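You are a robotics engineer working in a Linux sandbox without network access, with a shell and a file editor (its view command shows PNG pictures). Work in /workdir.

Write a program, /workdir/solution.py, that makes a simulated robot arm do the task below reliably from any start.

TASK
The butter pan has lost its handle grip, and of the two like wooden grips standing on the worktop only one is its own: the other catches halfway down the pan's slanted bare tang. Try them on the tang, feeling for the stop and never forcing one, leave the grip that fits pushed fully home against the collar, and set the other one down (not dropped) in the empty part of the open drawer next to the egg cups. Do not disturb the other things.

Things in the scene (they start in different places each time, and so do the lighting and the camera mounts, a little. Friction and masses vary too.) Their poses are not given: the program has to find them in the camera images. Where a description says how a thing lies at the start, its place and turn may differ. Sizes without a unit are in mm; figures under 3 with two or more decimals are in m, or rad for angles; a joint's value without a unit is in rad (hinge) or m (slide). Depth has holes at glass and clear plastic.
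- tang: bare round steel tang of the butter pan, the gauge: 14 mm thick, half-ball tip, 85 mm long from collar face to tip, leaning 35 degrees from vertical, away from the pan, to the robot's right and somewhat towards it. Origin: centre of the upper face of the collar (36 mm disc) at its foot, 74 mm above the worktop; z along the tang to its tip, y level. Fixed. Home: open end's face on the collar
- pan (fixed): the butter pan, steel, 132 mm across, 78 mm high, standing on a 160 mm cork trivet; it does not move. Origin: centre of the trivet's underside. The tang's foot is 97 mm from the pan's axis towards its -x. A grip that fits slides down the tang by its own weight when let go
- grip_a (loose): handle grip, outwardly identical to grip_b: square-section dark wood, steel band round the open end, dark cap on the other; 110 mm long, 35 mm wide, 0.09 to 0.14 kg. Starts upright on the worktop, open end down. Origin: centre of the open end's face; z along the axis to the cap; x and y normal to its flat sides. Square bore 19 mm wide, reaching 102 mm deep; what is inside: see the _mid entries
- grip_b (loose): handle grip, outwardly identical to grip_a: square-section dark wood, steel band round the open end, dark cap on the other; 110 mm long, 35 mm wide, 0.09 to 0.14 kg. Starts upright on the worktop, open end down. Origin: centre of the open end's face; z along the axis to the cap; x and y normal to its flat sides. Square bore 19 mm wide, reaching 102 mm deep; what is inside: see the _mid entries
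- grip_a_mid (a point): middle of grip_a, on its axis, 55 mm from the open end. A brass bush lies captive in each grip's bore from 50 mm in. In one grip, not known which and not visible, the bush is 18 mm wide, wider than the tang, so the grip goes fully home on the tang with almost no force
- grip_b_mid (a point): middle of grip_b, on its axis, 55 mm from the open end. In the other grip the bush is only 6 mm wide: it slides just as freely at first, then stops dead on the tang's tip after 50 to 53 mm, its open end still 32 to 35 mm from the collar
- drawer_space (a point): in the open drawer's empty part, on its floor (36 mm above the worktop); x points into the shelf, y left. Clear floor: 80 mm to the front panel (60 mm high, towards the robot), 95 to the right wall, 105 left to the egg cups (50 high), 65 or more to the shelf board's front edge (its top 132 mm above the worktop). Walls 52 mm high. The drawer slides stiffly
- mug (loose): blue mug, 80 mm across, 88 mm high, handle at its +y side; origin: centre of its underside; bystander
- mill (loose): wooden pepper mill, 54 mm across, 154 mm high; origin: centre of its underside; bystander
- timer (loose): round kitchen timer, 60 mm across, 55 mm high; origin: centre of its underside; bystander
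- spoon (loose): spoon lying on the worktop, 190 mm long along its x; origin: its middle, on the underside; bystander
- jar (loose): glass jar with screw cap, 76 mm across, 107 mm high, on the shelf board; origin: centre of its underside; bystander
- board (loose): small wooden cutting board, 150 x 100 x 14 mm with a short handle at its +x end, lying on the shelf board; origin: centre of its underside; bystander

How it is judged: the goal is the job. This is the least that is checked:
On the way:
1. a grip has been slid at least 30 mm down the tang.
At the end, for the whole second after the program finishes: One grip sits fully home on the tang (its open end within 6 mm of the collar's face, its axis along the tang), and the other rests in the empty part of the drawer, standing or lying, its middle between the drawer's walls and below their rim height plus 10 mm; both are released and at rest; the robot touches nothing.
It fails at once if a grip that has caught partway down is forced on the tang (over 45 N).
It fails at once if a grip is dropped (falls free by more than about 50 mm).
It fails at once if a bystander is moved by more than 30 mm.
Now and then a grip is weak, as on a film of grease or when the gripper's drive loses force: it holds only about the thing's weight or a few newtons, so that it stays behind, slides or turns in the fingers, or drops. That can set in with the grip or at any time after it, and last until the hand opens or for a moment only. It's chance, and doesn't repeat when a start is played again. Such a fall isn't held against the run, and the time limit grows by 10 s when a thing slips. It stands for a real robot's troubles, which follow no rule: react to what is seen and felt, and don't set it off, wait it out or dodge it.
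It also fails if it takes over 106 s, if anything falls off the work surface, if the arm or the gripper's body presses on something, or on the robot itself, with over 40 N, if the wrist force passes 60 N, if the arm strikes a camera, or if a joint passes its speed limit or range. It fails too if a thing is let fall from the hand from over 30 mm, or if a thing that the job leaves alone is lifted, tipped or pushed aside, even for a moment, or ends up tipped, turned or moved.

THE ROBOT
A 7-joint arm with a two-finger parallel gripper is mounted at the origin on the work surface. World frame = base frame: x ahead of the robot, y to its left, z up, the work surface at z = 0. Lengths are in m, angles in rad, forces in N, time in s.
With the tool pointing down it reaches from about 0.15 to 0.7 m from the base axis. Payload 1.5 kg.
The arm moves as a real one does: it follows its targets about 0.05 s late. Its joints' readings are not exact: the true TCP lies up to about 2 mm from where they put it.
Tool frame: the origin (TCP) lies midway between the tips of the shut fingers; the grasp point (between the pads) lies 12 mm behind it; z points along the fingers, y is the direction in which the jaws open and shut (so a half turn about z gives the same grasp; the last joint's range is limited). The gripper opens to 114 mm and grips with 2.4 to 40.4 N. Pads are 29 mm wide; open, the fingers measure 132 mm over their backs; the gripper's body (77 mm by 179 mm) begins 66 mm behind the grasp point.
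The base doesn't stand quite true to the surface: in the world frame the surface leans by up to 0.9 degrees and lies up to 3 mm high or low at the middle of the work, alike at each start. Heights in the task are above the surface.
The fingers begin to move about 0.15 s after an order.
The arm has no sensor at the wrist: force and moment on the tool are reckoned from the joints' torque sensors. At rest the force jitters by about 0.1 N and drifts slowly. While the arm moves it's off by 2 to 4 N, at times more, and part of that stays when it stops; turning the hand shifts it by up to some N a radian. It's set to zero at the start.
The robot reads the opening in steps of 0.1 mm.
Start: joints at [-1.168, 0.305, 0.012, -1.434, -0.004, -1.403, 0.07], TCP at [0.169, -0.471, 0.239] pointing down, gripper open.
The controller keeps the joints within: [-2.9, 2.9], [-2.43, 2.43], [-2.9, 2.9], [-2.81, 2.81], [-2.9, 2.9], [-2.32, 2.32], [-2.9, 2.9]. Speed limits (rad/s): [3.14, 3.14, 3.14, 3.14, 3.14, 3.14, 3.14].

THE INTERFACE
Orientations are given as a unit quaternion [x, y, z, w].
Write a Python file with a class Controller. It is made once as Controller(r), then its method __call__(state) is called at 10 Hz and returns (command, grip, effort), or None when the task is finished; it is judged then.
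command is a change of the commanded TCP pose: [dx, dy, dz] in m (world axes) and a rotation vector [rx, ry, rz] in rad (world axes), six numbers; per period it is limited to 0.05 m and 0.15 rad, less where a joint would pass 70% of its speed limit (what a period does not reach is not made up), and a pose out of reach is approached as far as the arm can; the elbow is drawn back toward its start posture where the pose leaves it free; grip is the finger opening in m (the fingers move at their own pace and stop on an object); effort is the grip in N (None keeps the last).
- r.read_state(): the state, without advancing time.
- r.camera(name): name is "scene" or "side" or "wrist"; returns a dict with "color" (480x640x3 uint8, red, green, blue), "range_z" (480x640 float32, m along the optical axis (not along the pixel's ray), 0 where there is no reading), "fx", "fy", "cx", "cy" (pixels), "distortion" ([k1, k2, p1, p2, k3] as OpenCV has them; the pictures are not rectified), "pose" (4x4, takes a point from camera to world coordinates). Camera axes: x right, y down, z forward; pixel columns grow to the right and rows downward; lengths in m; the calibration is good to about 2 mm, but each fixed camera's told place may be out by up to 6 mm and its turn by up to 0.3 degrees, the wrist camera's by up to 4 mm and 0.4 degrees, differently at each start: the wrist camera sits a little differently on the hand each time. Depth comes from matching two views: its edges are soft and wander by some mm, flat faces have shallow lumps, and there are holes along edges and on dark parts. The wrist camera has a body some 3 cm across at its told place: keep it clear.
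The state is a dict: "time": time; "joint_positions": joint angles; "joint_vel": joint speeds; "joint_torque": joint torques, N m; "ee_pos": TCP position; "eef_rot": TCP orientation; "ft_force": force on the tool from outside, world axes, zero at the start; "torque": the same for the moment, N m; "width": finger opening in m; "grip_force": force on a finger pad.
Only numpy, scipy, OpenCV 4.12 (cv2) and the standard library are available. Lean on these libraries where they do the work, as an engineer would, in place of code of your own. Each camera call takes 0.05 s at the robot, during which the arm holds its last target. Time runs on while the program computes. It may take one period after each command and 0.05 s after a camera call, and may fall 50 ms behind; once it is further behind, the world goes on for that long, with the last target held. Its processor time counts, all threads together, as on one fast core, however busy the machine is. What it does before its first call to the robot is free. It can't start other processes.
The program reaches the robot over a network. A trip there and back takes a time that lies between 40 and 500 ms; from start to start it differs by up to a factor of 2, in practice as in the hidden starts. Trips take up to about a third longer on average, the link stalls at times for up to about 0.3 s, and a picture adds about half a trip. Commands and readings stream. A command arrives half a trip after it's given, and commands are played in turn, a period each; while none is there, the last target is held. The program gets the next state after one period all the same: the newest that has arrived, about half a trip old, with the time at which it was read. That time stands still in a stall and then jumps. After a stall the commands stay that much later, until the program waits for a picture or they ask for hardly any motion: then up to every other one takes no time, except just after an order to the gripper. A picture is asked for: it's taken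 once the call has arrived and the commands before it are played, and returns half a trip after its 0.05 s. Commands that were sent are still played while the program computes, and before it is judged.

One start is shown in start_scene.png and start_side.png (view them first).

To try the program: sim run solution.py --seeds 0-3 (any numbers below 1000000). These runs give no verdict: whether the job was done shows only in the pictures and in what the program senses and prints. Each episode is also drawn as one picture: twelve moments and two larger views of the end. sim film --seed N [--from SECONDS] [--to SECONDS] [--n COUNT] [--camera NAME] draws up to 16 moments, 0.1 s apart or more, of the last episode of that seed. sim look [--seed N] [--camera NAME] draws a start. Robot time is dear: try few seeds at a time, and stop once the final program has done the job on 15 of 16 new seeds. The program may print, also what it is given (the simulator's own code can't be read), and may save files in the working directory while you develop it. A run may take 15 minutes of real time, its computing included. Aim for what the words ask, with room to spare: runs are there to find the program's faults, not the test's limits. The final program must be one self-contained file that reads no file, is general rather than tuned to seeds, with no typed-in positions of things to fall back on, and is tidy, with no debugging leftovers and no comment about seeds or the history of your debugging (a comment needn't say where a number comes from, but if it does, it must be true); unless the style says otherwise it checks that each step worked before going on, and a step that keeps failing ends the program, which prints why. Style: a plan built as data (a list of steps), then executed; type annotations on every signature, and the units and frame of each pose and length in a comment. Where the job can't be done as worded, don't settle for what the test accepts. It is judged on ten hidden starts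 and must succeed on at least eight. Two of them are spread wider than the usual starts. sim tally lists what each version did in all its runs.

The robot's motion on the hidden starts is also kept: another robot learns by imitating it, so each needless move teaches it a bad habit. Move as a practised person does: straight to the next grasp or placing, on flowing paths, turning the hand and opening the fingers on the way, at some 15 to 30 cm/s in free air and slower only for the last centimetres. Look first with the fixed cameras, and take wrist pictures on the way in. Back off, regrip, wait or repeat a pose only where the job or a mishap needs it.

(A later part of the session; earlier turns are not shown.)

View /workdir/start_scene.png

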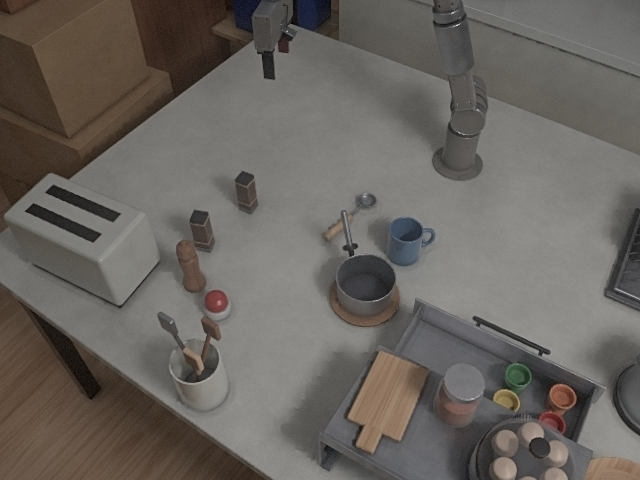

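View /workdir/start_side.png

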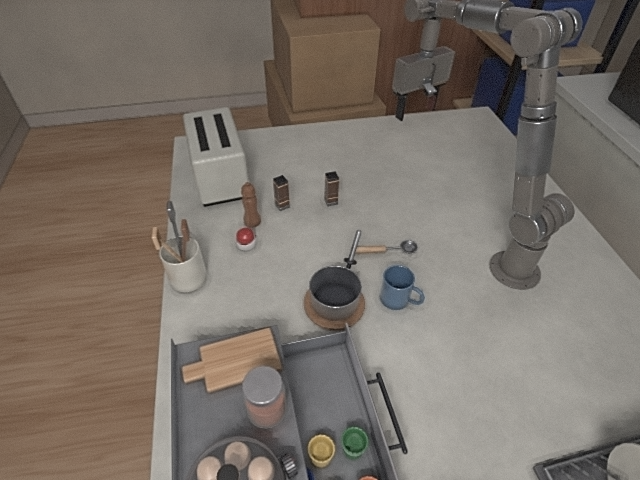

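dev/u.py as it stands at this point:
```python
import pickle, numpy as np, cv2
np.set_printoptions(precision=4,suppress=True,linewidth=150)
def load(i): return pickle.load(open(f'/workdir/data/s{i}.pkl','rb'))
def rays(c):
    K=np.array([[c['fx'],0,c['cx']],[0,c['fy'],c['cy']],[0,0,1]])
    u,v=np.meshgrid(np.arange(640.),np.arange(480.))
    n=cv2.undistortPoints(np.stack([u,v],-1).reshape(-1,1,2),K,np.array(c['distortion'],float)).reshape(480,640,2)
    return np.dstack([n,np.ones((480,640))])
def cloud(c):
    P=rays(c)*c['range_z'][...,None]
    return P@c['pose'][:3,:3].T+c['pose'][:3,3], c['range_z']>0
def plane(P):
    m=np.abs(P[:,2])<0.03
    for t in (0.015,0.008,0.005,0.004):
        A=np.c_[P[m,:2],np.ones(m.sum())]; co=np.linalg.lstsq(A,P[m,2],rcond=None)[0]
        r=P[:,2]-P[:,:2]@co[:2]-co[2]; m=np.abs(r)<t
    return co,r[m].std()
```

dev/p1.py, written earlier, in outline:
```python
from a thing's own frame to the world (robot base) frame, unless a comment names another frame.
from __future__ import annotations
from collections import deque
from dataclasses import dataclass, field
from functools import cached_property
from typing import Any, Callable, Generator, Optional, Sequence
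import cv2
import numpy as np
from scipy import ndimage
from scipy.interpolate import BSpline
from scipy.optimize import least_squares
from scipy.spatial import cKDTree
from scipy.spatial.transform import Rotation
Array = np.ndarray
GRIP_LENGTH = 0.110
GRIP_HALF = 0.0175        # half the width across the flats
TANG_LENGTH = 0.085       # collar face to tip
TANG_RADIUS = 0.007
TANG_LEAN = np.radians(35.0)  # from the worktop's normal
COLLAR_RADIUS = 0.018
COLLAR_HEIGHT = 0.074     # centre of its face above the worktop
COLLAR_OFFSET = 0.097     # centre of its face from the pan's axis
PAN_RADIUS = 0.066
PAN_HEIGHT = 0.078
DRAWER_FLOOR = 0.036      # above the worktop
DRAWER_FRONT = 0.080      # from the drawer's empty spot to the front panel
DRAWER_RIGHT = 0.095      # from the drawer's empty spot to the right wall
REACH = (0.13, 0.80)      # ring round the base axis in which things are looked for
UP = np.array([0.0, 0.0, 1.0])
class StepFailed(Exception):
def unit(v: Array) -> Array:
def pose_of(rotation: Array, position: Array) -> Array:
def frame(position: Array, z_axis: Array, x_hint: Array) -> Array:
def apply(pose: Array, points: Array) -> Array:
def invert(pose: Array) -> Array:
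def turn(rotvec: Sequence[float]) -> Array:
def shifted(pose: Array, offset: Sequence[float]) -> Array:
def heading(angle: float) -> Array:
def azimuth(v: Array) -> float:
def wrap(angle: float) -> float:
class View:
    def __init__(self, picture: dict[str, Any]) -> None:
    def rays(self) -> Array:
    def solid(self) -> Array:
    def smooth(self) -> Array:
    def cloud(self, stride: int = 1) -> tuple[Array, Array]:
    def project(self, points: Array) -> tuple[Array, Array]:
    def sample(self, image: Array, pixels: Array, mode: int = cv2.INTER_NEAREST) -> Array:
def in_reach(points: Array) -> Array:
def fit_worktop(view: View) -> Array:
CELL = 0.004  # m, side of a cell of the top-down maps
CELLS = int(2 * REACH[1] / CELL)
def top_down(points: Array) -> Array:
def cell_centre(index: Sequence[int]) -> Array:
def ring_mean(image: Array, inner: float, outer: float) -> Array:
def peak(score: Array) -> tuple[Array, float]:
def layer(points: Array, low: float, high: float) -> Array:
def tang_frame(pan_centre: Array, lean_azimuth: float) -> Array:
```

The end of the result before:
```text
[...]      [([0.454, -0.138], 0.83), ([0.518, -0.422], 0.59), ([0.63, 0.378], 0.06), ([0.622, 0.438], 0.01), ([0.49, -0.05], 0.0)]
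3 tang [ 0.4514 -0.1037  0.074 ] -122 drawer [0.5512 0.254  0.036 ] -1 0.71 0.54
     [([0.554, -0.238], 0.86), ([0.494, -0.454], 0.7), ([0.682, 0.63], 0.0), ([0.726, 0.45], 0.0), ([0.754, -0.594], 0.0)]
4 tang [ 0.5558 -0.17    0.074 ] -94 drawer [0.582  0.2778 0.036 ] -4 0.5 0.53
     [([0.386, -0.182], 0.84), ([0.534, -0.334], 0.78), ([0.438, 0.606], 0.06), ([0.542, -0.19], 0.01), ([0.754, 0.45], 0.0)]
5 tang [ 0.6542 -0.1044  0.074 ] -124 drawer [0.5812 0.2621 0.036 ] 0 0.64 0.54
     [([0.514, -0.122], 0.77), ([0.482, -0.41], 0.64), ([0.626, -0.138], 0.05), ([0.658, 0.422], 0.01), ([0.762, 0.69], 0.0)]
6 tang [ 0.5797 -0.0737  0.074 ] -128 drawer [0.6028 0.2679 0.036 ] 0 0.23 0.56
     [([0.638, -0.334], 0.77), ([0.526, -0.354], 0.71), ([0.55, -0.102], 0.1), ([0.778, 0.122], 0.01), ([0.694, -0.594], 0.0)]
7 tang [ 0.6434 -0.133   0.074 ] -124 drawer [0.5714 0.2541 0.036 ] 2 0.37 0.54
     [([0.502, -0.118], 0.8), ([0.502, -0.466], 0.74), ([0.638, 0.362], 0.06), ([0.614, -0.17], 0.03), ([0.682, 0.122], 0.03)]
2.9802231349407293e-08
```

```bash
cd /workdir; cat > dev/exp1_tail.py <<'E'

import pickle, time
def enc(pose):
    z=pose[:3,2]; ax=np.cross(-UP,z); s=np.linalg.norm(ax)
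    lean=ax*(np.arctan2(s,-z[2])/s if s>1e-9 else 0)
    x=turn(-lean)@pose[:3,0]; az=azimuth(pose[:3,3])
    return np.r_[pose[:3,3],lean[:2],az+wrap(azimuth(x)-az)]
def dec(v): return pose_of(turn([v[3],v[4],0])@turn([0,0,v[5]])@np.diag([1.,-1,-1]),v[:3])
class Controller:
    def __init__(s,r):
        s.r=r; s.g=s.run(); s.grip=0.114; s.eff=20; s.log=[]; s.pics=[]
    def tcp(s): return pose_of(Rotation.from_quat(s.st['eef_rot']).as_matrix(),s.st['ee_pos'])
    def __call__(s,st):
        s.st=st
        try: c=next(s.g)
        except StopIteration:
            fn='/workdir/data/e_%d.pkl'%time.time_ns(); pickle.dump((s.log,s.pics),open(fn,'wb')); print(fn); return None
        s.log.append((st,s.cmd.copy(),s.grip,s.r.read_state()['time']))
        return c,s.grip,s.eff
    def send(s,p):
        d=np.r_[p[:3,3]-s.cmd[:3,3],Rotation.from_matrix(p[:3,:3]@s.cmd[:3,:3].T).as_rotvec()]; s.cmd=p; return d
    def move(s,*ws):
        V=[enc(s.cmd)]; T=[0]
        for p,v in ws:
            e=enc(p); d=e-V[-1]; T.append(T[-1]+max(np.linalg.norm(d[:3])/v,np.linalg.norm(d[3:])/1.2,1e-3)); V.append(e)
        V=np.array(V); t=np.arange(-0.15,T[-1]+0.3,0.1)
        for ti in t:
            tt=ti+np.linspace(-.25,.25,11)
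            yield s.send(dec([np.interp(tt,T,V[:,k]).mean() for k in range(6)]))
        yield s.send(dec(V[-1]))
    def wait(s,n):
        for _ in range(n): yield np.zeros(6)
    def pic(s,n='wrist'):
        c=s.r.camera(n); s.pics.append((n,c,s.r.read_state(),len(s.log))); return View(c)
    def run(s):
        s.cmd=s.tcp(); P=[];C=[];Ts=[]
        for n in ('scene','side'):
            v=s.pic(n); T=fit_worktop(v); p,c=v.cloud(); p=apply(invert(T),p); m=in_reach(p); P.append(p[m]); C.append(c[m]); Ts.append(T)
        P=np.vstack(P);C=np.vstack(C); W=frame((Ts[0][:3,3]+Ts[1][:3,3])/2,Ts[0][:3,2]+Ts[1][:3,2],heading(0))
        tg=W@find_tang(P); dr=W@find_drawer(P); caps=find_caps(P,C)
        g=apply(W,np.r_[caps[0][0],GRIP_LENGTH]); n=W[:3,2]
        yield from s.move((frame(g+0.07*n,-n,heading(-1.2)),0.25))
        v=s.pic(); yield from s.wait(3); v=s.pic()
        T=fit_worktop(v); p,c=v.cloud(); q=apply(invert(T),p)
        m=(abs(q[:,2]-0.11)<0.005)&(np.linalg.norm(p-g,axis=1)<0.04)
        (cx,cy),sz,a=cv2.minAreaRect(q[m,:2].astype(np.float32)); print(g,cx,cy,sz,a,m.sum())
        g=apply(T,[cx,cy,0.11]); yaw=-1.4+wrap(4*(np.radians(a)+1.4))/4
        s.grip=0.07
        yield from s.move((frame(g+0.02*n,-n,heading(yaw)),0.15),(frame(g-0.035*n,-n,heading(yaw)),0.1))
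        s.pic(); s.grip=0.0
        yield from s.wait(15); s.pic()
        top=frame(g+0.13*n,-n,heading(yaw))
        for sg in (1,-1):
            h=frame(apply(tg,[-sg*0.03,0,0.085+0.04+0.075]),-tg[:3,2],sg*tg[:3,0])
            if sg==1: yield from s.move((top,0.25),(h,0.25))
            else: yield from s.move((frame(h[:3,3]+0.02*n,-n,heading(0)),0.25),(h,0.25))
            s.pic(); yield from s.wait(4); s.pic()
        s.pic('scene'); s.pic('side')
        # drawer
        h=frame(apply(dr,[0,0,0.075+0.09]),-n,heading(1.0*np.pi*0.75))
        up=h.copy(); up[2,3]+=0.06
        yield from s.move((up,0.25),(h,0.15)); s.pic()
        yield from s.move((shifted(h,[0,0,0.078]),0.1))
        s.eff=10
        yield from s.wait(8)
        f0=s.st['ft_force'].copy(); hit=0
        for i in range(40):
            yield s.send(shifted(s.cmd,[0,0,0.001]))
            if (s.st['ft_force']-f0)[2]>6: hit+=1
            if hit>4: break
        yield from s.wait(8); s.pic(); s.grip=0.07
        yield from s.wait(12); yield from s.move((h,0.15)); s.pic(); s.pic('side')
E
cat dev/p1.py dev/exp1_tail.py > dev/exp1.py; sim run dev/exp1.py --seeds 0-1; ls pics
```

```text
seed 0: ran (31.1 s, 0.48 s of it while the program computed)
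  peaks (forces smoothed over 0.04 s; joint_speed as a share of its limit): {'wrist_N': 22.24, 'joint_speed': 0.4}
  printed:
    [ 0.42224786 -0.11936905  0.11092803] 0.42050042748451233 -0.12082865834236145 (0.03409416228532791, 0.035725951194763184) 51.35957717895508 1891
    /workdir/data/e_1799215634275311618.pkl
seed 1: ran (30.12 s, 0.63 s of it while the program computed)
  peaks (forces smoothed over 0.04 s; joint_speed as a share of its limit): {'wrist_N': 19.69, 'joint_speed': 0.42}
  printed:
    [ 0.40977815 -0.21114088  0.10465287] 0.4089494049549103 -0.21149656176567078 (0.03507832810282707, 0.03506138175725937) 38.48655700683594 1989
    /workdir/data/e_1799215631722412312.pkl
seed 0 drawn, picture: /workdir/pics/film_10_0.png
seed 1 drawn, picture: /workdir/pics/film_10_1.png
2 run
all_scene.png
all_side.png
film_10_0.png
film_10_1.png
h.png
z.png
```

```bash
cd /workdir; mv data/e_1799215634275311618.pkl data/e0.pkl; mv data/e_1799215631722412312.pkl data/e1.pkl; cat > dev/v4.py <<'E'
from u import *
log,pics=pickle.load(open('data/e1.pkl','rb'))
print([(i,p[0]) for i,p in enumerate(pics)])
rows=[]
for i in (3,5,7,9):
    c=pics[i][1]; z=c['range_z']
    col=cv2.applyColorMap(np.clip((z-0.08)/0.4*255,0,255).astype(np.uint8),cv2.COLORMAP_TURBO); col[z==0]=0
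    rows.append(np.hstack([c['color'][...,::-1],col]))
cv2.imwrite('pics/z.png',np.vstack(rows))
E
python3 dev/v4.py
```

View /workdir/pics/z.png

View /workdir/pics/film_10_1.png

```text
[(0, 'scene'), (1, 'side'), (2, 'wrist'), (3, 'wrist'), (4, 'wrist'), (5, 'wrist'), (6, 'wrist'), (7, 'wrist'), (8, 'wrist'), (9, 'wrist'), (10, 'scene'), (11, 'side'), (12, 'wrist'), (13, 'wrist'), (14, 'wrist'), (15, 'side')]
```

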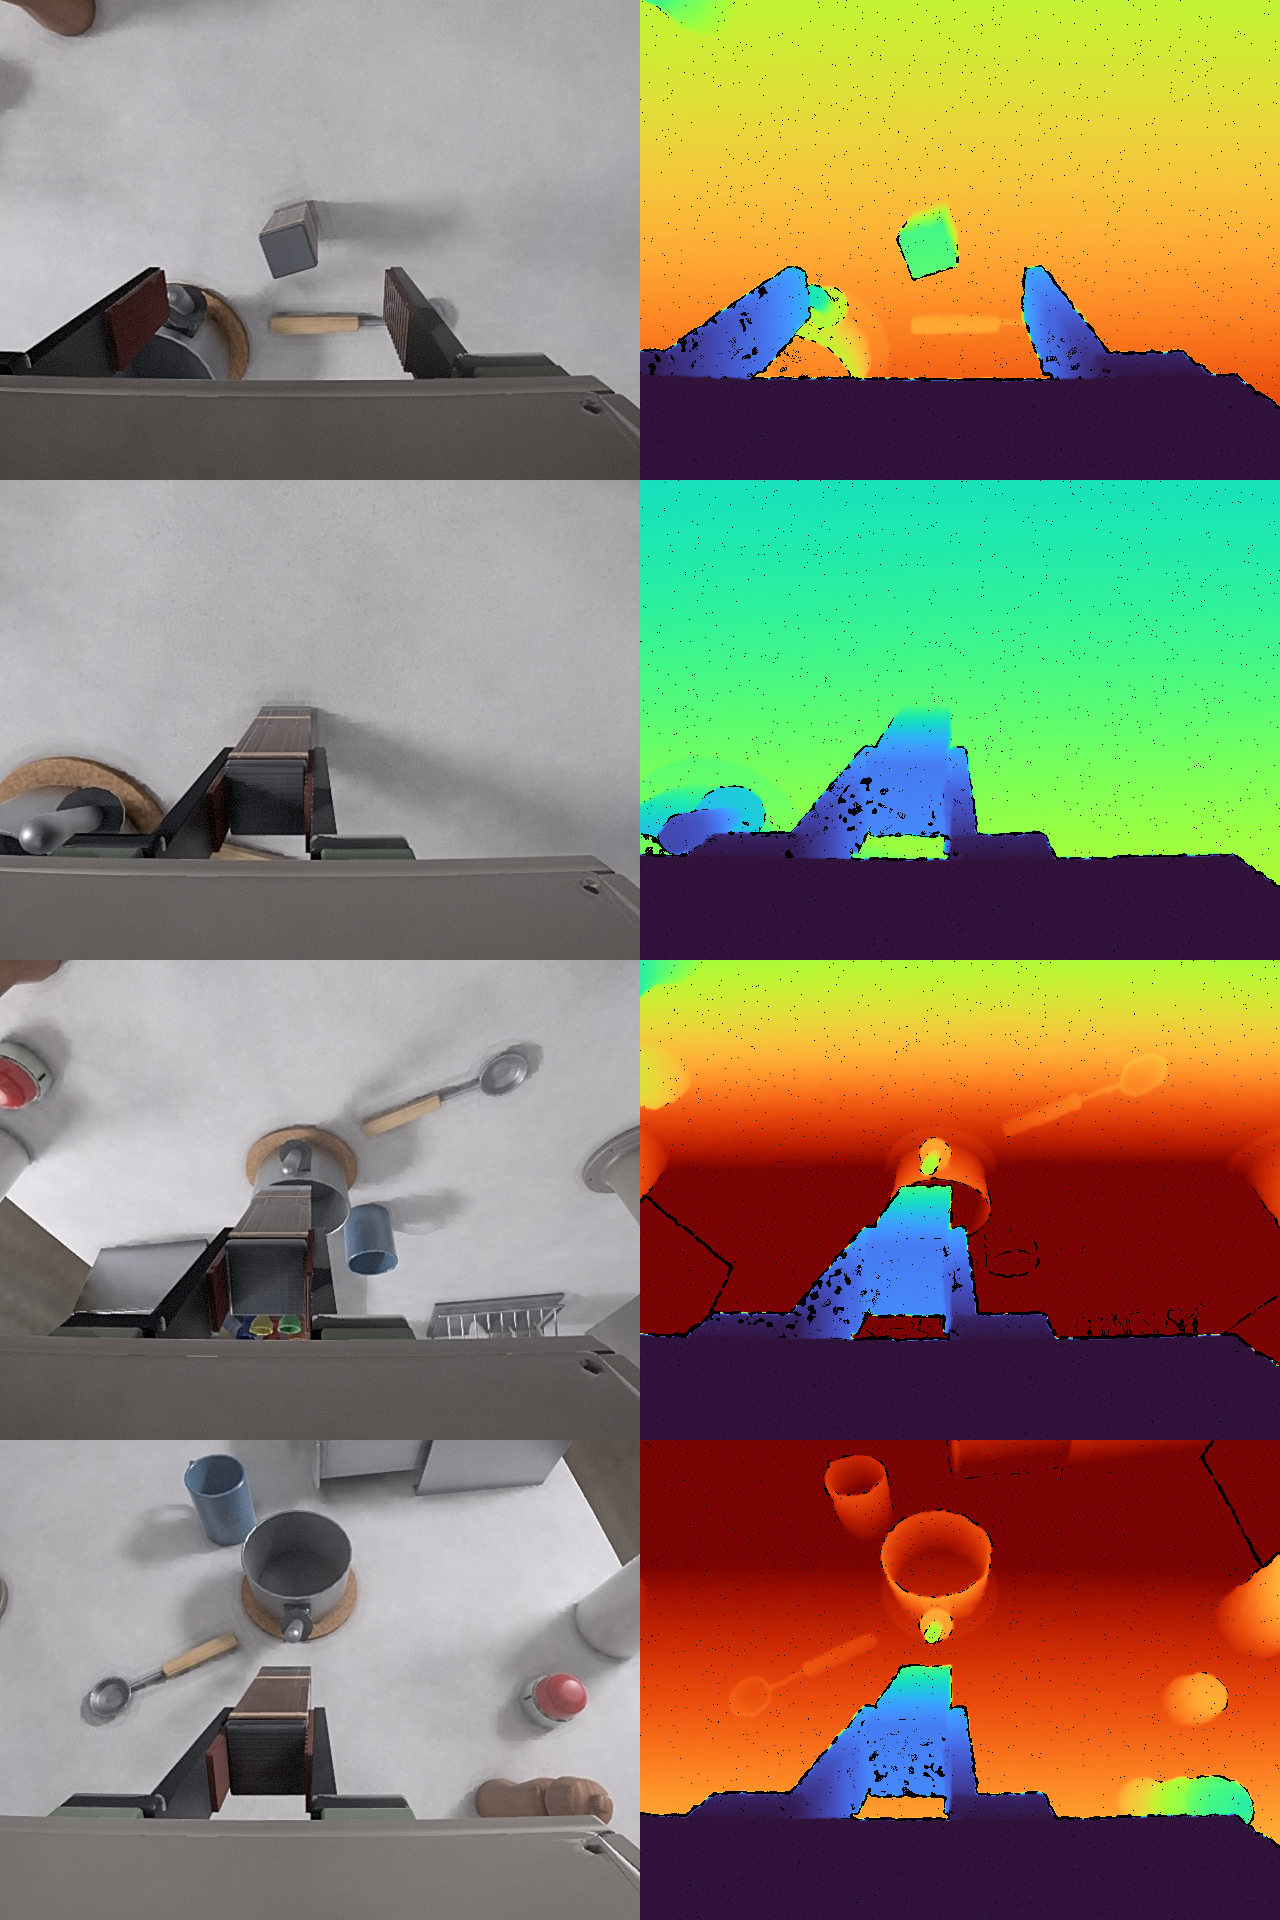

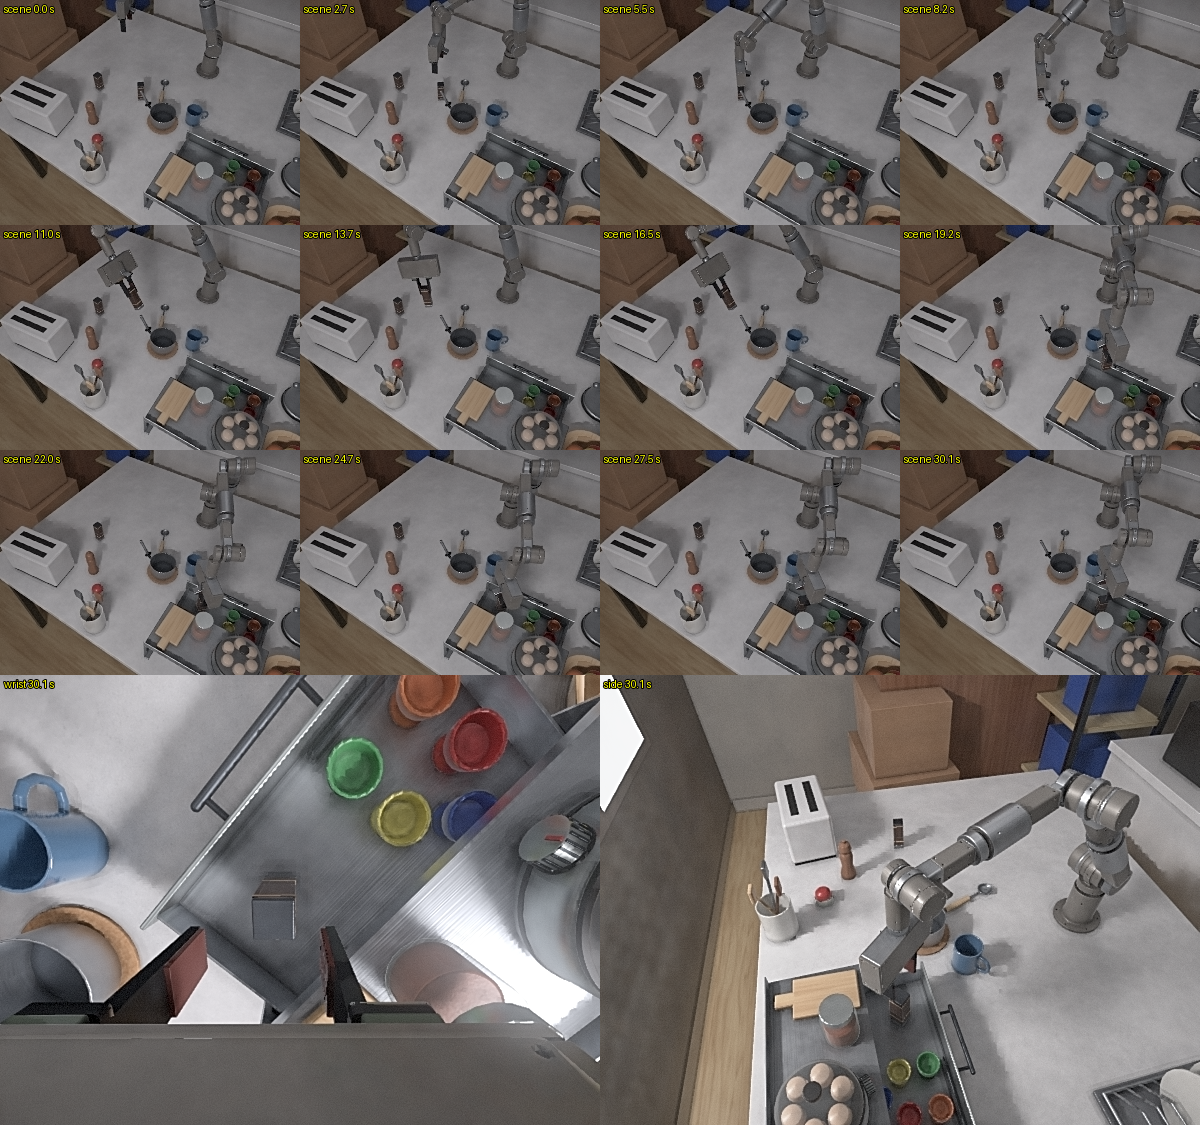

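```bash
cd /workdir; cat > dev/v5.py <<'E'
from u import *
from p1 import *
log,pics=pickle.load(open('data/e1.pkl','rb'))
pi={p[3]:p for p in pics}
np.set_printoptions(precision=1)
for i,(st,cmd,g,t) in enumerate(log):
    Rm=Rotation.from_quat(st['eef_rot']).as_matrix()
    if i in pi:
        p=pi[i]; s2=p[2]; prev=log[i-1][1]
        print('   PIC',p[0],round(s2['time'],2),'err',(s2['ee_pos']-prev[:3,3])*1e3, np.degrees(Rotation.from_matrix(Rotation.from_quat(s2['eef_rot']).as_matrix()@prev[:3,:3].T).as_rotvec()))
    if i%3==0 or i>160 or 30<i<52: print(i,round(st['time'],2),cmd[:3,3]*1e3,(st['ee_pos']-cmd[:3,3])*1e3,'F',st['ft_force'],'w',round(st['width']*1e3,1),round(st['grip_force'],1),g)
E
python3 dev/v5.py
cat > dev/kin.py <<'E'
from u import *
from p1 import *
S=[l[0] for f in ('e0','e1') for l in pickle.load(open(f'data/{f}.pkl','rb'))[0]][::3]
Q=np.array([s['joint_positions'] for s in S]); P=np.array([s['ee_pos'] for s in S]); R=Rotation.from_quat([s['eef_rot'] for s in S]).as_matrix()
import itertools
print(Q.min(0),Q.max(0))
best=[]
for sg in itertools.product((1,-1),repeat=6):
    sg=(1,)+sg; M=[np.eye(3)[None]]
    for k in range(7): M.append(M[-1]@Rotation.from_rotvec(np.outer(Q[:,k]*sg[k],[0,0,1] if k%2==0 else [0,1,0])).as_matrix())
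    E=M[-1].transpose(0,2,1)@R; best.append((E.std(0).max(),sg,M,E.mean(0)))
best.sort(key=lambda b:b[0]); e,sg,M,E=best[0]; print(e,sg,E,best[1][:2])
A=np.concatenate([np.broadcast_to(m,(len(Q),3,3))[:,:,[0,2]] for m in (M[0],M[2],M[4],M[6])]+[M[1][:,:,:2],M[3][:,:,:2],M[5][:,:,:2]],2).reshape(-1,14)
x=np.linalg.lstsq(A,P.ravel(),rcond=1e-6)[0]; print(x,abs(A@x-P.ravel()).max())
E
python3 dev/kin.py
```

```text
   PIC side 0.72 err [-431.3 -710.3   35.7] [ -0.6  -1.2 155.1]
0 0.0 [ 174.4 -465.8  235.9] [-2.3 -2.5  0.6] F [0. 0. 0.] w 114.2 0.0 0.114
3 1.32 [ 199.5 -438.7  229.4] [-27.3 -29.4   7.7] F [0.5 0.9 1.4] w 114.2 0.0 0.114
6 1.62 [ 247.4 -387.   216.9] [-58.6 -62.2  16.2] F [ 0.1 -0.2  0.5] w 114.0 0.0 0.114
9 1.89 [ 297.6 -332.8  203.8] [-68.5 -73.8  19.4] F [ 0.1 -0.2  0.1] w 114.0 0.0 0.114
12 2.22 [ 347.8 -278.6  190.7] [-62.9 -67.6  18.5] F [0.5 0.3 0.8] w 114.0 0.0 0.114
15 2.48 [ 391.6 -231.4  179.4] [-62.4 -66.5  18.4] F [0.1 0.4 0.5] w 114.0 0.0 0.114
18 2.81 [ 409.3 -212.2  174.7] [-28.5 -28.9  12.1] F [1.5 0.6 1. ] w 114.0 0.0 0.114
   PIC wrist 3.37 err [-3.3 -2.1  2.1] [-0.3  0.2 -0.3]
21 3.48 [ 409.6 -211.9  174.6] [-3.  -2.1  2. ] F [-0.1  1.7  0.5] w 114.0 0.0 0.114
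   PIC wrist 4.04 err [-3.2 -2.6  2. ] [-0.3  0.2 -0.3]
24 4.27 [ 409.5 -212.   167.8] [-3.  -2.2  8.8] F [-0.2  2.3 -1.4] w 114.0 0.0 0.07
27 4.57 [ 409.2 -212.6  139.2] [-2.2 -1.9 36.4] F [ 1.2  1.7 -0.3] w 114.0 0.0 0.07
30 4.87 [ 409.  -212.8  104.1] [-0.5 -2.4 49.7] F [0.7 1.2 1. ] w 85.0 0.0 0.07
31 4.98 [ 409.  -212.7   94.4] [-0.7 -2.6 45.9] F [ 0.  -0.   1.4] w 72.7 0.0 0.07
32 5.08 [ 409.  -212.6   86.4] [-0.9 -2.8 42.3] F [ 0.5  0.7 -0. ] w 70.4 0.0 0.07
33 5.17 [ 409.  -212.5   80.3] [-1.  -3.  36.7] F [ 0.6  1.2 -0.2] w 70.1 0.0 0.07
34 5.25 [ 409.  -212.5   76. ] [-1.3 -3.1 32.6] F [0.9 2.1 0.4] w 70.0 0.0 0.07
35 5.37 [ 409.  -212.5   73.5] [-2.1 -2.8 23.2] F [0.9 2.1 1.1] w 70.0 0.0 0.07
36 5.47 [ 409.  -212.5   72.8] [-2.6 -2.7 15.7] F [1.3 1.4 0. ] w 70.0 0.0 0.07
37 5.57 [ 409.  -212.5   72.8] [-2.8 -2.8  9.5] F [1.6 1.5 0.2] w 70.0 0.0 0.07
   PIC wrist 6.08 err [-3.3 -2.2  1.9] [-0.3  0.1 -0.3]
38 5.67 [ 409.  -212.5   72.8] [-2.9 -2.6  5.1] F [1.  2.5 0.3] w 70.0 0.0 0.0
39 6.16 [ 409.  -212.5   72.8] [-3.3 -2.2  1.9] F [-0.3  1.4  0.2] w 70.0 0.0 0.0
40 6.25 [ 409.  -212.5   72.8] [-3.3 -2.2  1.9] F [-0.6  1.5  0.4] w 70.0 0.0 0.0
41 6.38 [ 409.  -212.5   72.8] [-3.5 -2.2  1.8] F [-0.7  1.   0.5] w 70.0 0.0 0.0
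42 6.48 [ 409.  -212.5   72.8] [-3.9 -2.   1.5] F [ 1.   1.2 -0.1] w 67.5 0.0 0.0
43 6.53 [ 409.  -212.5   72.8] [-4.  -1.9  1.4] F [1.4 1.3 0.2] w 63.0 0.0 0.0
44 6.67 [ 409.  -212.5   72.8] [-4.3 -1.8  1.2] F [1.7 1.7 0.6] w 47.5 0.0 0.0
45 6.78 [ 409.  -212.5   72.8] [-3.7 -2.   1.5] F [2.  2.  0.6] w 35.4 0.1 0.0
46 6.87 [ 409.  -212.5   72.8] [-3.7 -2.   1.5] F [ 2.1  2.5 -0.6] w 35.0 20.0 0.0
47 6.97 [ 409.  -212.5   72.8] [-3.7 -2.   1.5] F [ 2.4  2.4 -1. ] w 35.0 20.0 0.0
48 7.06 [ 409.  -212.5   72.8] [-3.6 -2.1  1.6] F [ 2.6  1.6 -1.3] w 35.0 20.0 0.0
49 7.17 [ 409.  -212.5   72.8] [-3.3 -2.2  1.8] F [ 1.2  1.5 -1.3] w 35.0 20.0 0.0
50 7.27 [ 409.  -212.5   72.8] [-3.3 -2.2  1.9] F [ 1.   1.1 -1.2] w 35.0 20.0 0.0
51 7.37 [ 409.  -212.5   72.8] [-3.2 -2.3  2. ] F [ 0.9  1.  -0.7] w 35.0 20.0 0.0
   PIC wrist 7.95 err [-3.1 -2.3  2. ] [-0.3  0.1 -0.3]
54 8.07 [ 409.  -212.6   84.2] [-3.1 -2.2 -9.3] F [ 0.9  1.  -0.4] w 35.0 20.0 0.0
57 8.38 [ 408.9 -213.1  135.3] [ -4.1  -1.1 -56.3] F [ 1.1  1.5 -1.3] w 35.0 20.0 0.0
60 8.68 [ 410.4 -213.9  204.5] [ -6.   -0.6 -86.1] F [ 0.8  0.6 -2.6] w 35.0 20.0 0.0
63 8.92 [ 421.9 -214.9  239.1] [-16.1  -0.  -62.8] F [ 0.2  2.5 -2.1] w 35.0 20.0 0.0
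66 9.27 [ 441.5 -216.1  244.9] [-27.3   1.1  -7.8] F [ 0.   1.8 -3.3] w 35.0 20.0 0.0
69 9.55 [ 458.  -217.1  248.5] [-26.7  -1.4  -1.1] F [ 1.4  1.2 -1.7] w 35.0 20.0 0.0
72 9.83 [ 463.8 -217.5  249.7] [-16.3  -5.    0.4] F [-1.  -0.6 -2.4] w 35.0 20.0 0.0
   PIC wrist 10.47 err [-2.8 -2.4  2.5] [-0.4  0.5 -0.1]
75 10.56 [ 463.8 -217.5  249.7] [-1.9 -0.8  2.7] F [-0.5  0.7 -3.5] w 35.0 20.0 0.0
   PIC wrist 11.24 err [-2.9 -2.7  0.4] [ 0.   0.6 -0.1]
78 10.86 [ 463.7 -217.9  249.6] [-2.3 -1.9  2.6] F [ 0.8  0.6 -2.7] w 35.0 20.0 0.0
81 11.53 [ 463.2 -222.8  248.1] [-2.6  2.6  3. ] F [ 0.4 -1.2 -3. ] w 35.0 20.0 0.0
84 11.78 [ 462.2 -232.2  245.2] [-1.9  9.4  5.5] F [-0.8 -0.7 -2.5] w 35.0 20.0 0.0
87 12.13 [ 461.2 -242.1  242.2] [-2.7  8.6  5.9] F [ 0.9  0.5 -2.3] w 35.0 20.0 0.0
90 12.42 [ 460.2 -251.9  239.2] [-3.9  7.7  6.1] F [ 0.5  1.7 -0.7] w 35.0 20.0 0.0
93 12.7 [ 459.2 -261.2  236.1] [-4.   8.3  6.5] F [ 1.   2.6 -1.2] w 35.0 20.0 0.0
96 13.02 [ 458.7 -265.8  232.3] [-3.2  6.2  7.2] F [ 0.5  3.1 -0.3] w 35.0 20.0 0.0
99 13.33 [ 458.7 -266.1  227.8] [-2.4  2.9  9.5] F [ 2.4  3.3 -1.1] w 35.0 20.0 0.0
102 13.64 [ 458.7 -266.1  223.3] [-5.2  1.   9.8] F [ 1.6  4.5 -0.9] w 35.0 20.0 0.0
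105 13.9 [ 458.7 -266.   218.7] [-7.1 -3.  10.1] F [-0.3  5.5 -1.2] w 35.0 20.0 0.0
108 14.22 [ 458.7 -266.   215.6] [-6.3 -2.5  8.3] F [ 0.5  5.  -0.2] w 35.0 20.0 0.0
111 14.53 [ 458.7 -266.   214.8] [-6.8 -4.   4.4] F [-0.1  5.1 -0.1] w 35.0 20.0 0.0
   PIC wrist 15.03 err [-3.8 -2.4  2.8] [ 0.  -0.2 -0.3]
114 15.18 [ 458.7 -266.   214.8] [-2.8 -1.2  2.3] F [-1.9  2.6 -0.4] w 35.0 20.0 0.0
   PIC side 16.48 err [-3.  -2.2  2. ] [ 0.2 -0.1 -0.4]
117 16.62 [ 461.8 -255.1  215.8] [ -6.1 -13.1   1. ] F [-3.2  3.6  0.2] w 35.0 20.0 0.0
120 16.93 [ 475.8 -206.1  220.2] [-19.7 -61.2  -5. ] F [-2.9  2.4 -0.6] w 35.0 20.0 0.0
123 17.21 [ 496.2 -134.2  226.7] [-28.1 -91.8  -6.6] F [-2.2  3.4 -0.8] w 35.0 20.0 0.0
126 17.52 [516.7 -62.4 233.2] [-28.7 -92.4  -5.9] F [-2.4  3.5 -0.1] w 35.0 20.0 0.0
129 17.82 [537.2   9.5 239.7] [-30.2 -95.9  -6. ] F [-2.1  5.9  0.3] w 35.0 20.0 0.0
132 18.07 [557.6  81.3 246.2] [ -34.3 -103.8   -7.9] F [-4.3  4.4 -0. ] w 35.0 20.0 0.0
135 18.43 [578.1 153.2 252.7] [-35.1 -92.5  -5.2] F [-3.7  3.6 -1.5] w 35.0 20.0 0.0
138 18.73 [596.  216.  252.7] [-33.7 -82.    1.5] F [-3.   3.  -1.3] w 35.0 20.0 0.0
141 19.01 [603.3 241.7 227.6] [-22.5 -42.1  31.2] F [-3.5  2.8 -1.7] w 35.0 20.0 0.0
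144 19.32 [603.4 242.1 203.7] [-9.9 -0.8 36.6] F [-3.6  3.1 -1.7] w 35.0 20.0 0.0
   PIC wrist 20.04 err [-3.6 -2.6  1.9] [ 0.3 -0.  -0.3]
147 19.6 [603.4 242.1 199.4] [-4.5 -3.  13.9] F [-3.8  4.2 -0.5] w 35.0 20.0 0.0
150 20.34 [603.5 242.3 184.4] [-3.1 -2.8 17.9] F [-3.3  4.6 -2.1] w 35.0 20.0 0.0
153 20.64 [603.5 242.6 155.8] [-3.  -2.5 36.1] F [-3.9  3.1  0.7] w 35.0 20.0 0.0
156 20.93 [603.6 242.9 131.2] [-3.2 -2.6 36. ] F [-3.4  5.   0.2] w 35.0 20.0 0.0
159 21.24 [603.6 242.9 122.8] [-2.4 -2.3 18.2] F [-3.5  5.1 -0.9] w 35.0 20.0 0.0
161 21.43 [603.6 242.9 122.8] [-3.2 -2.3  7. ] F [-3.4  4.2 -0.8] w 35.0 20.0 0.0
162 21.56 [603.6 242.9 122.8] [-3.3 -2.4  2.9] F [-1.3  4.2 -0.5] w 35.0 20.0 0.0
163 21.62 [603.6 242.9 122.8] [-3.4 -2.   2.2] F [-3.2  3.2 -0.9] w 35.0 20.0 0.0
164 21.74 [603.6 242.9 122.8] [-4.3 -0.5  1.7] F [-3.   4.5 -1.1] w 35.0 10.0 0.0
165 21.85 [603.6 242.9 122.8] [-4.6 -0.9  1.3] F [-3.   5.  -0.5] w 35.0 10.0 0.0
166 21.96 [603.6 242.9 122.8] [-4.8 -2.3  0.8] F [-4.7  3.4 -2.1] w 35.0 10.0 0.0
167 22.03 [603.6 242.9 122.8] [-4.9 -2.5  0.6] F [-3.9  3.6 -2.4] w 35.0 10.0 0.0
168 22.14 [603.6 242.9 122.8] [-4.2 -2.5  1.1] F [-3.6  4.1 -1.8] w 35.0 10.0 0.0
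169 22.23 [603.6 243.  121.8] [-3.8 -2.4  2.5] F [-3.   3.7 -1.4] w 35.0 10.0 0.0
170 22.34 [603.6 243.  120.8] [-3.5 -2.4  3.7] F [-3.2  4.  -1. ] w 35.0 10.0 0.0
171 22.44 [603.6 243.  119.8] [-3.3 -2.4  4.9] F [-3.5  3.9 -0.9] w 35.0 10.0 0.0
172 22.55 [603.6 243.  118.8] [-3.2 -2.4  5.9] F [-3.5  4.  -0.6] w 35.0 10.0 0.0
173 22.64 [603.6 243.  117.8] [-3.  -2.3  6.3] F [-4.1  4.8 -0.6] w 35.0 10.0 0.0
174 22.76 [603.6 243.  116.8] [-2.7 -2.2  6.4] F [-2.5  4.  -1. ] w 35.0 10.0 0.0
175 22.86 [603.6 243.  115.8] [-2.4 -2.1  6.7] F [-2.4  4.6 -0.2] w 35.0 10.0 0.0
176 22.96 [603.6 243.  114.8] [-2.1 -1.9  7. ] F [-2.8  5.3  0. ] w 35.0 10.0 0.0
177 23.05 [603.6 243.  113.8] [-1.8 -1.8  7.3] F [-4.4  5.9 -0. ] w 35.0 10.0 0.0
178 23.16 [603.6 243.1 112.8] [-2.  -1.9  7. ] F [-3.6  4.2 -0.7] w 35.0 10.0 0.0
179 23.23 [603.6 243.1 111.8] [-2.3 -2.   7.1] F [-1.3  4.2 -1.2] w 35.0 10.0 0.0
180 23.35 [603.6 243.1 110.8] [-2.7 -2.2  6.4] F [-3.1  3.8 -0.6] w 35.0 10.0 0.0
181 23.46 [603.6 243.1 109.8] [-2.9 -2.3  6.2] F [-2.7  4.4 -0.8] w 35.0 10.0 0.0
182 23.55 [603.6 243.1 108.8] [-2.8 -2.3  6.6] F [-3.   5.1  0.6] w 35.0 10.0 0.0
183 23.62 [603.6 243.1 107.8] [-2.8 -2.4  7.5] F [-3.3  5.1  2.8] w 35.0 10.0 0.0
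184 23.7 [603.6 243.1 106.8] [-2.8 -2.4  8.5] F [-3.3  5.   4.9] w 35.0 10.0 0.0
185 23.85 [603.6 243.1 105.8] [-2.8 -2.4  9.4] F [-4.   4.2  8.9] w 35.0 10.0 0.0
186 23.94 [603.6 243.1 104.8] [-2.7 -2.4 10.4] F [-4.4  4.6 10.1] w 35.0 10.0 0.0
187 24.04 [603.6 243.1 103.8] [-2.3 -2.3 11.3] F [-4.8  3.8 11.3] w 35.1 10.1 0.0
188 24.16 [603.6 243.1 103.8] [-1.7 -2.2 11.2] F [-7.   3.4 13.9] w 35.1 10.1 0.0
189 24.24 [603.6 243.1 103.8] [-1.7 -2.2 11.2] F [-7.4  3.4 15.6] w 35.1 10.1 0.0
190 24.35 [603.6 243.1 103.8] [-1.6 -2.2 11.1] F [-8.7  3.1 17.6] w 35.1 10.0 0.0
191 24.43 [603.6 243.1 103.8] [-1.5 -2.2 11.1] F [-9.5  3.3 18.4] w 35.1 10.1 0.0
192 24.54 [603.6 243.1 103.8] [-1.3 -2.2 11.1] F [-8.   3.6 17.6] w 35.2 10.0 0.0
193 24.61 [603.6 243.1 103.8] [-1.3 -2.2 11.1] F [-7.7  3.7 17.6] w 35.2 10.0 0.0
194 24.73 [603.6 243.1 103.8] [-1.3 -2.2 11. ] F [-7.6  3.9 18.5] w 35.2 10.1 0.0
195 24.82 [603.6 243.1 103.8] [-1.3 -2.2 11. ] F [-7.3  4.2 18.6] w 35.2 10.0 0.0
   PIC wrist 25.36 err [-1.2 -2.2 11. ] [ 0.4 -0.7 -0.3]
196 24.96 [603.6 243.1 103.8] [-1.3 -2.2 11. ] F [-6.7  4.3 18.9] w 35.2 10.0 0.07
197 25.45 [603.6 243.1 103.8] [-1.3 -2.2 11. ] F [-6.3  4.6 19.7] w 35.2 10.0 0.07
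198 25.57 [603.6 243.1 103.8] [-1.2 -2.2 11. ] F [-6.3  4.7 19.7] w 35.2 10.0 0.07
199 25.68 [603.6 243.1 103.8] [-1.2 -2.2 10.9] F [-6.   4.9 19.6] w 35.2 10.0 0.07
200 25.75 [603.6 243.1 103.8] [-1.3 -2.2 11. ] F [-5.8  4.8 19.5] w 35.2 10.0 0.07
201 25.87 [603.6 243.1 103.8] [-1.1 -1.3  3.5] F [-3.6  4.  -0.8] w 42.1 0.0 0.07
202 25.98 [603.6 243.1 103.8] [-2.6 -2.   1.5] F [-1.1  3.   0.8] w 54.8 0.0 0.07
203 26.07 [603.6 243.1 103.8] [-2.2 -1.8  1.1] F [-2.7  2.3 -0.2] w 65.1 0.0 0.07
204 26.18 [603.6 243.1 103.8] [-3.4 -2.5  1.1] F [-3.6  5.  -1. ] w 69.5 0.0 0.07
205 26.26 [603.6 243.1 103.8] [-4.5 -3.   1.1] F [-2.9  4.5 -0.1] w 69.9 0.0 0.07
206 26.38 [603.6 243.1 103.8] [-4.1 -2.8  1.1] F [-2.2  4.3 -0.5] w 70.0 0.0 0.07
207 26.48 [603.6 243.1 103.8] [-4.3 -2.9  1.1] F [-2.5  3.7 -0.5] w 70.0 0.0 0.07
208 26.57 [603.6 243.1 105.8] [-4.3 -2.8 -0.9] F [-2.5  3.6 -0.7] w 70.0 0.0 0.07
209 26.67 [603.6 243.1 110.6] [-4.2 -2.7 -5.7] F [-2.4  3.5 -0.2] w 70.0 0.0 0.07
210 26.77 [603.6 243.  118.1] [ -4.2  -2.7 -13.1] F [-2.7  3.5  0. ] w 70.0 0.0 0.07
211 26.8 [603.6 242.9 128.3] [ -4.1  -2.5 -23.2] F [-2.6  3.2  0.2] w 70.0 0.0 0.07
212 26.95 [603.5 242.8 141.3] [ -3.3  -2.  -34.7] F [-3.6  3.9 -2. ] w 70.0 0.0 0.07
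213 27.06 [603.5 242.6 156.3] [ -3.4  -2.  -47.1] F [-2.7  3.8  0.6] w 70.0 0.0 0.07
214 27.16 [603.5 242.5 170.5] [ -3.3  -1.8 -57. ] F [-3.3  3.3 -0.4] w 70.0 0.0 0.07
215 27.27 [603.5 242.3 182. ] [ -3.   -2.4 -56.7] F [-3.1  4.6 -1.9] w 70.0 0.0 0.07
216 27.37 [603.4 242.2 190.8] [ -2.8  -2.7 -51.6] F [-3.1  3.7 -0.9] w 70.0 0.0 0.07
217 27.47 [603.4 242.2 196.8] [ -3.3  -2.  -42.3] F [-2.9  2.6 -0.8] w 70.0 0.0 0.07
218 27.57 [603.4 242.1 200.1] [ -3.5  -1.7 -30.8] F [-3.6  5.   0.3] w 70.0 0.0 0.07
219 27.68 [603.4 242.1 200.8] [ -3.6  -1.2 -18.1] F [-2.5  3.1  0.4] w 70.0 0.0 0.07
[-1.1661  0.1138 -0.0141 -1.9138 -0.2387 -1.8394 -2.0829] [ 0.4161  0.7447  0.587  -0.8758  0.497  -0.9299  1.2005]
2.6568141902490743e-16 (1, 1, 1, -1, 1, -1, 1) [[-1. -0.  0.]
 [ 0. -1.  0.]
 [ 0.  0.  1.]] (np.float64(0.24290335139773553), (1, 1, -1, -1, 1, -1, 1))
[-0.      0.202  -0.      0.4384 -0.      0.3718 -0.      0.3193  0.      0.0577  0.     -0.0562 -0.     -0.0347] 5.828670879282072e-16
```

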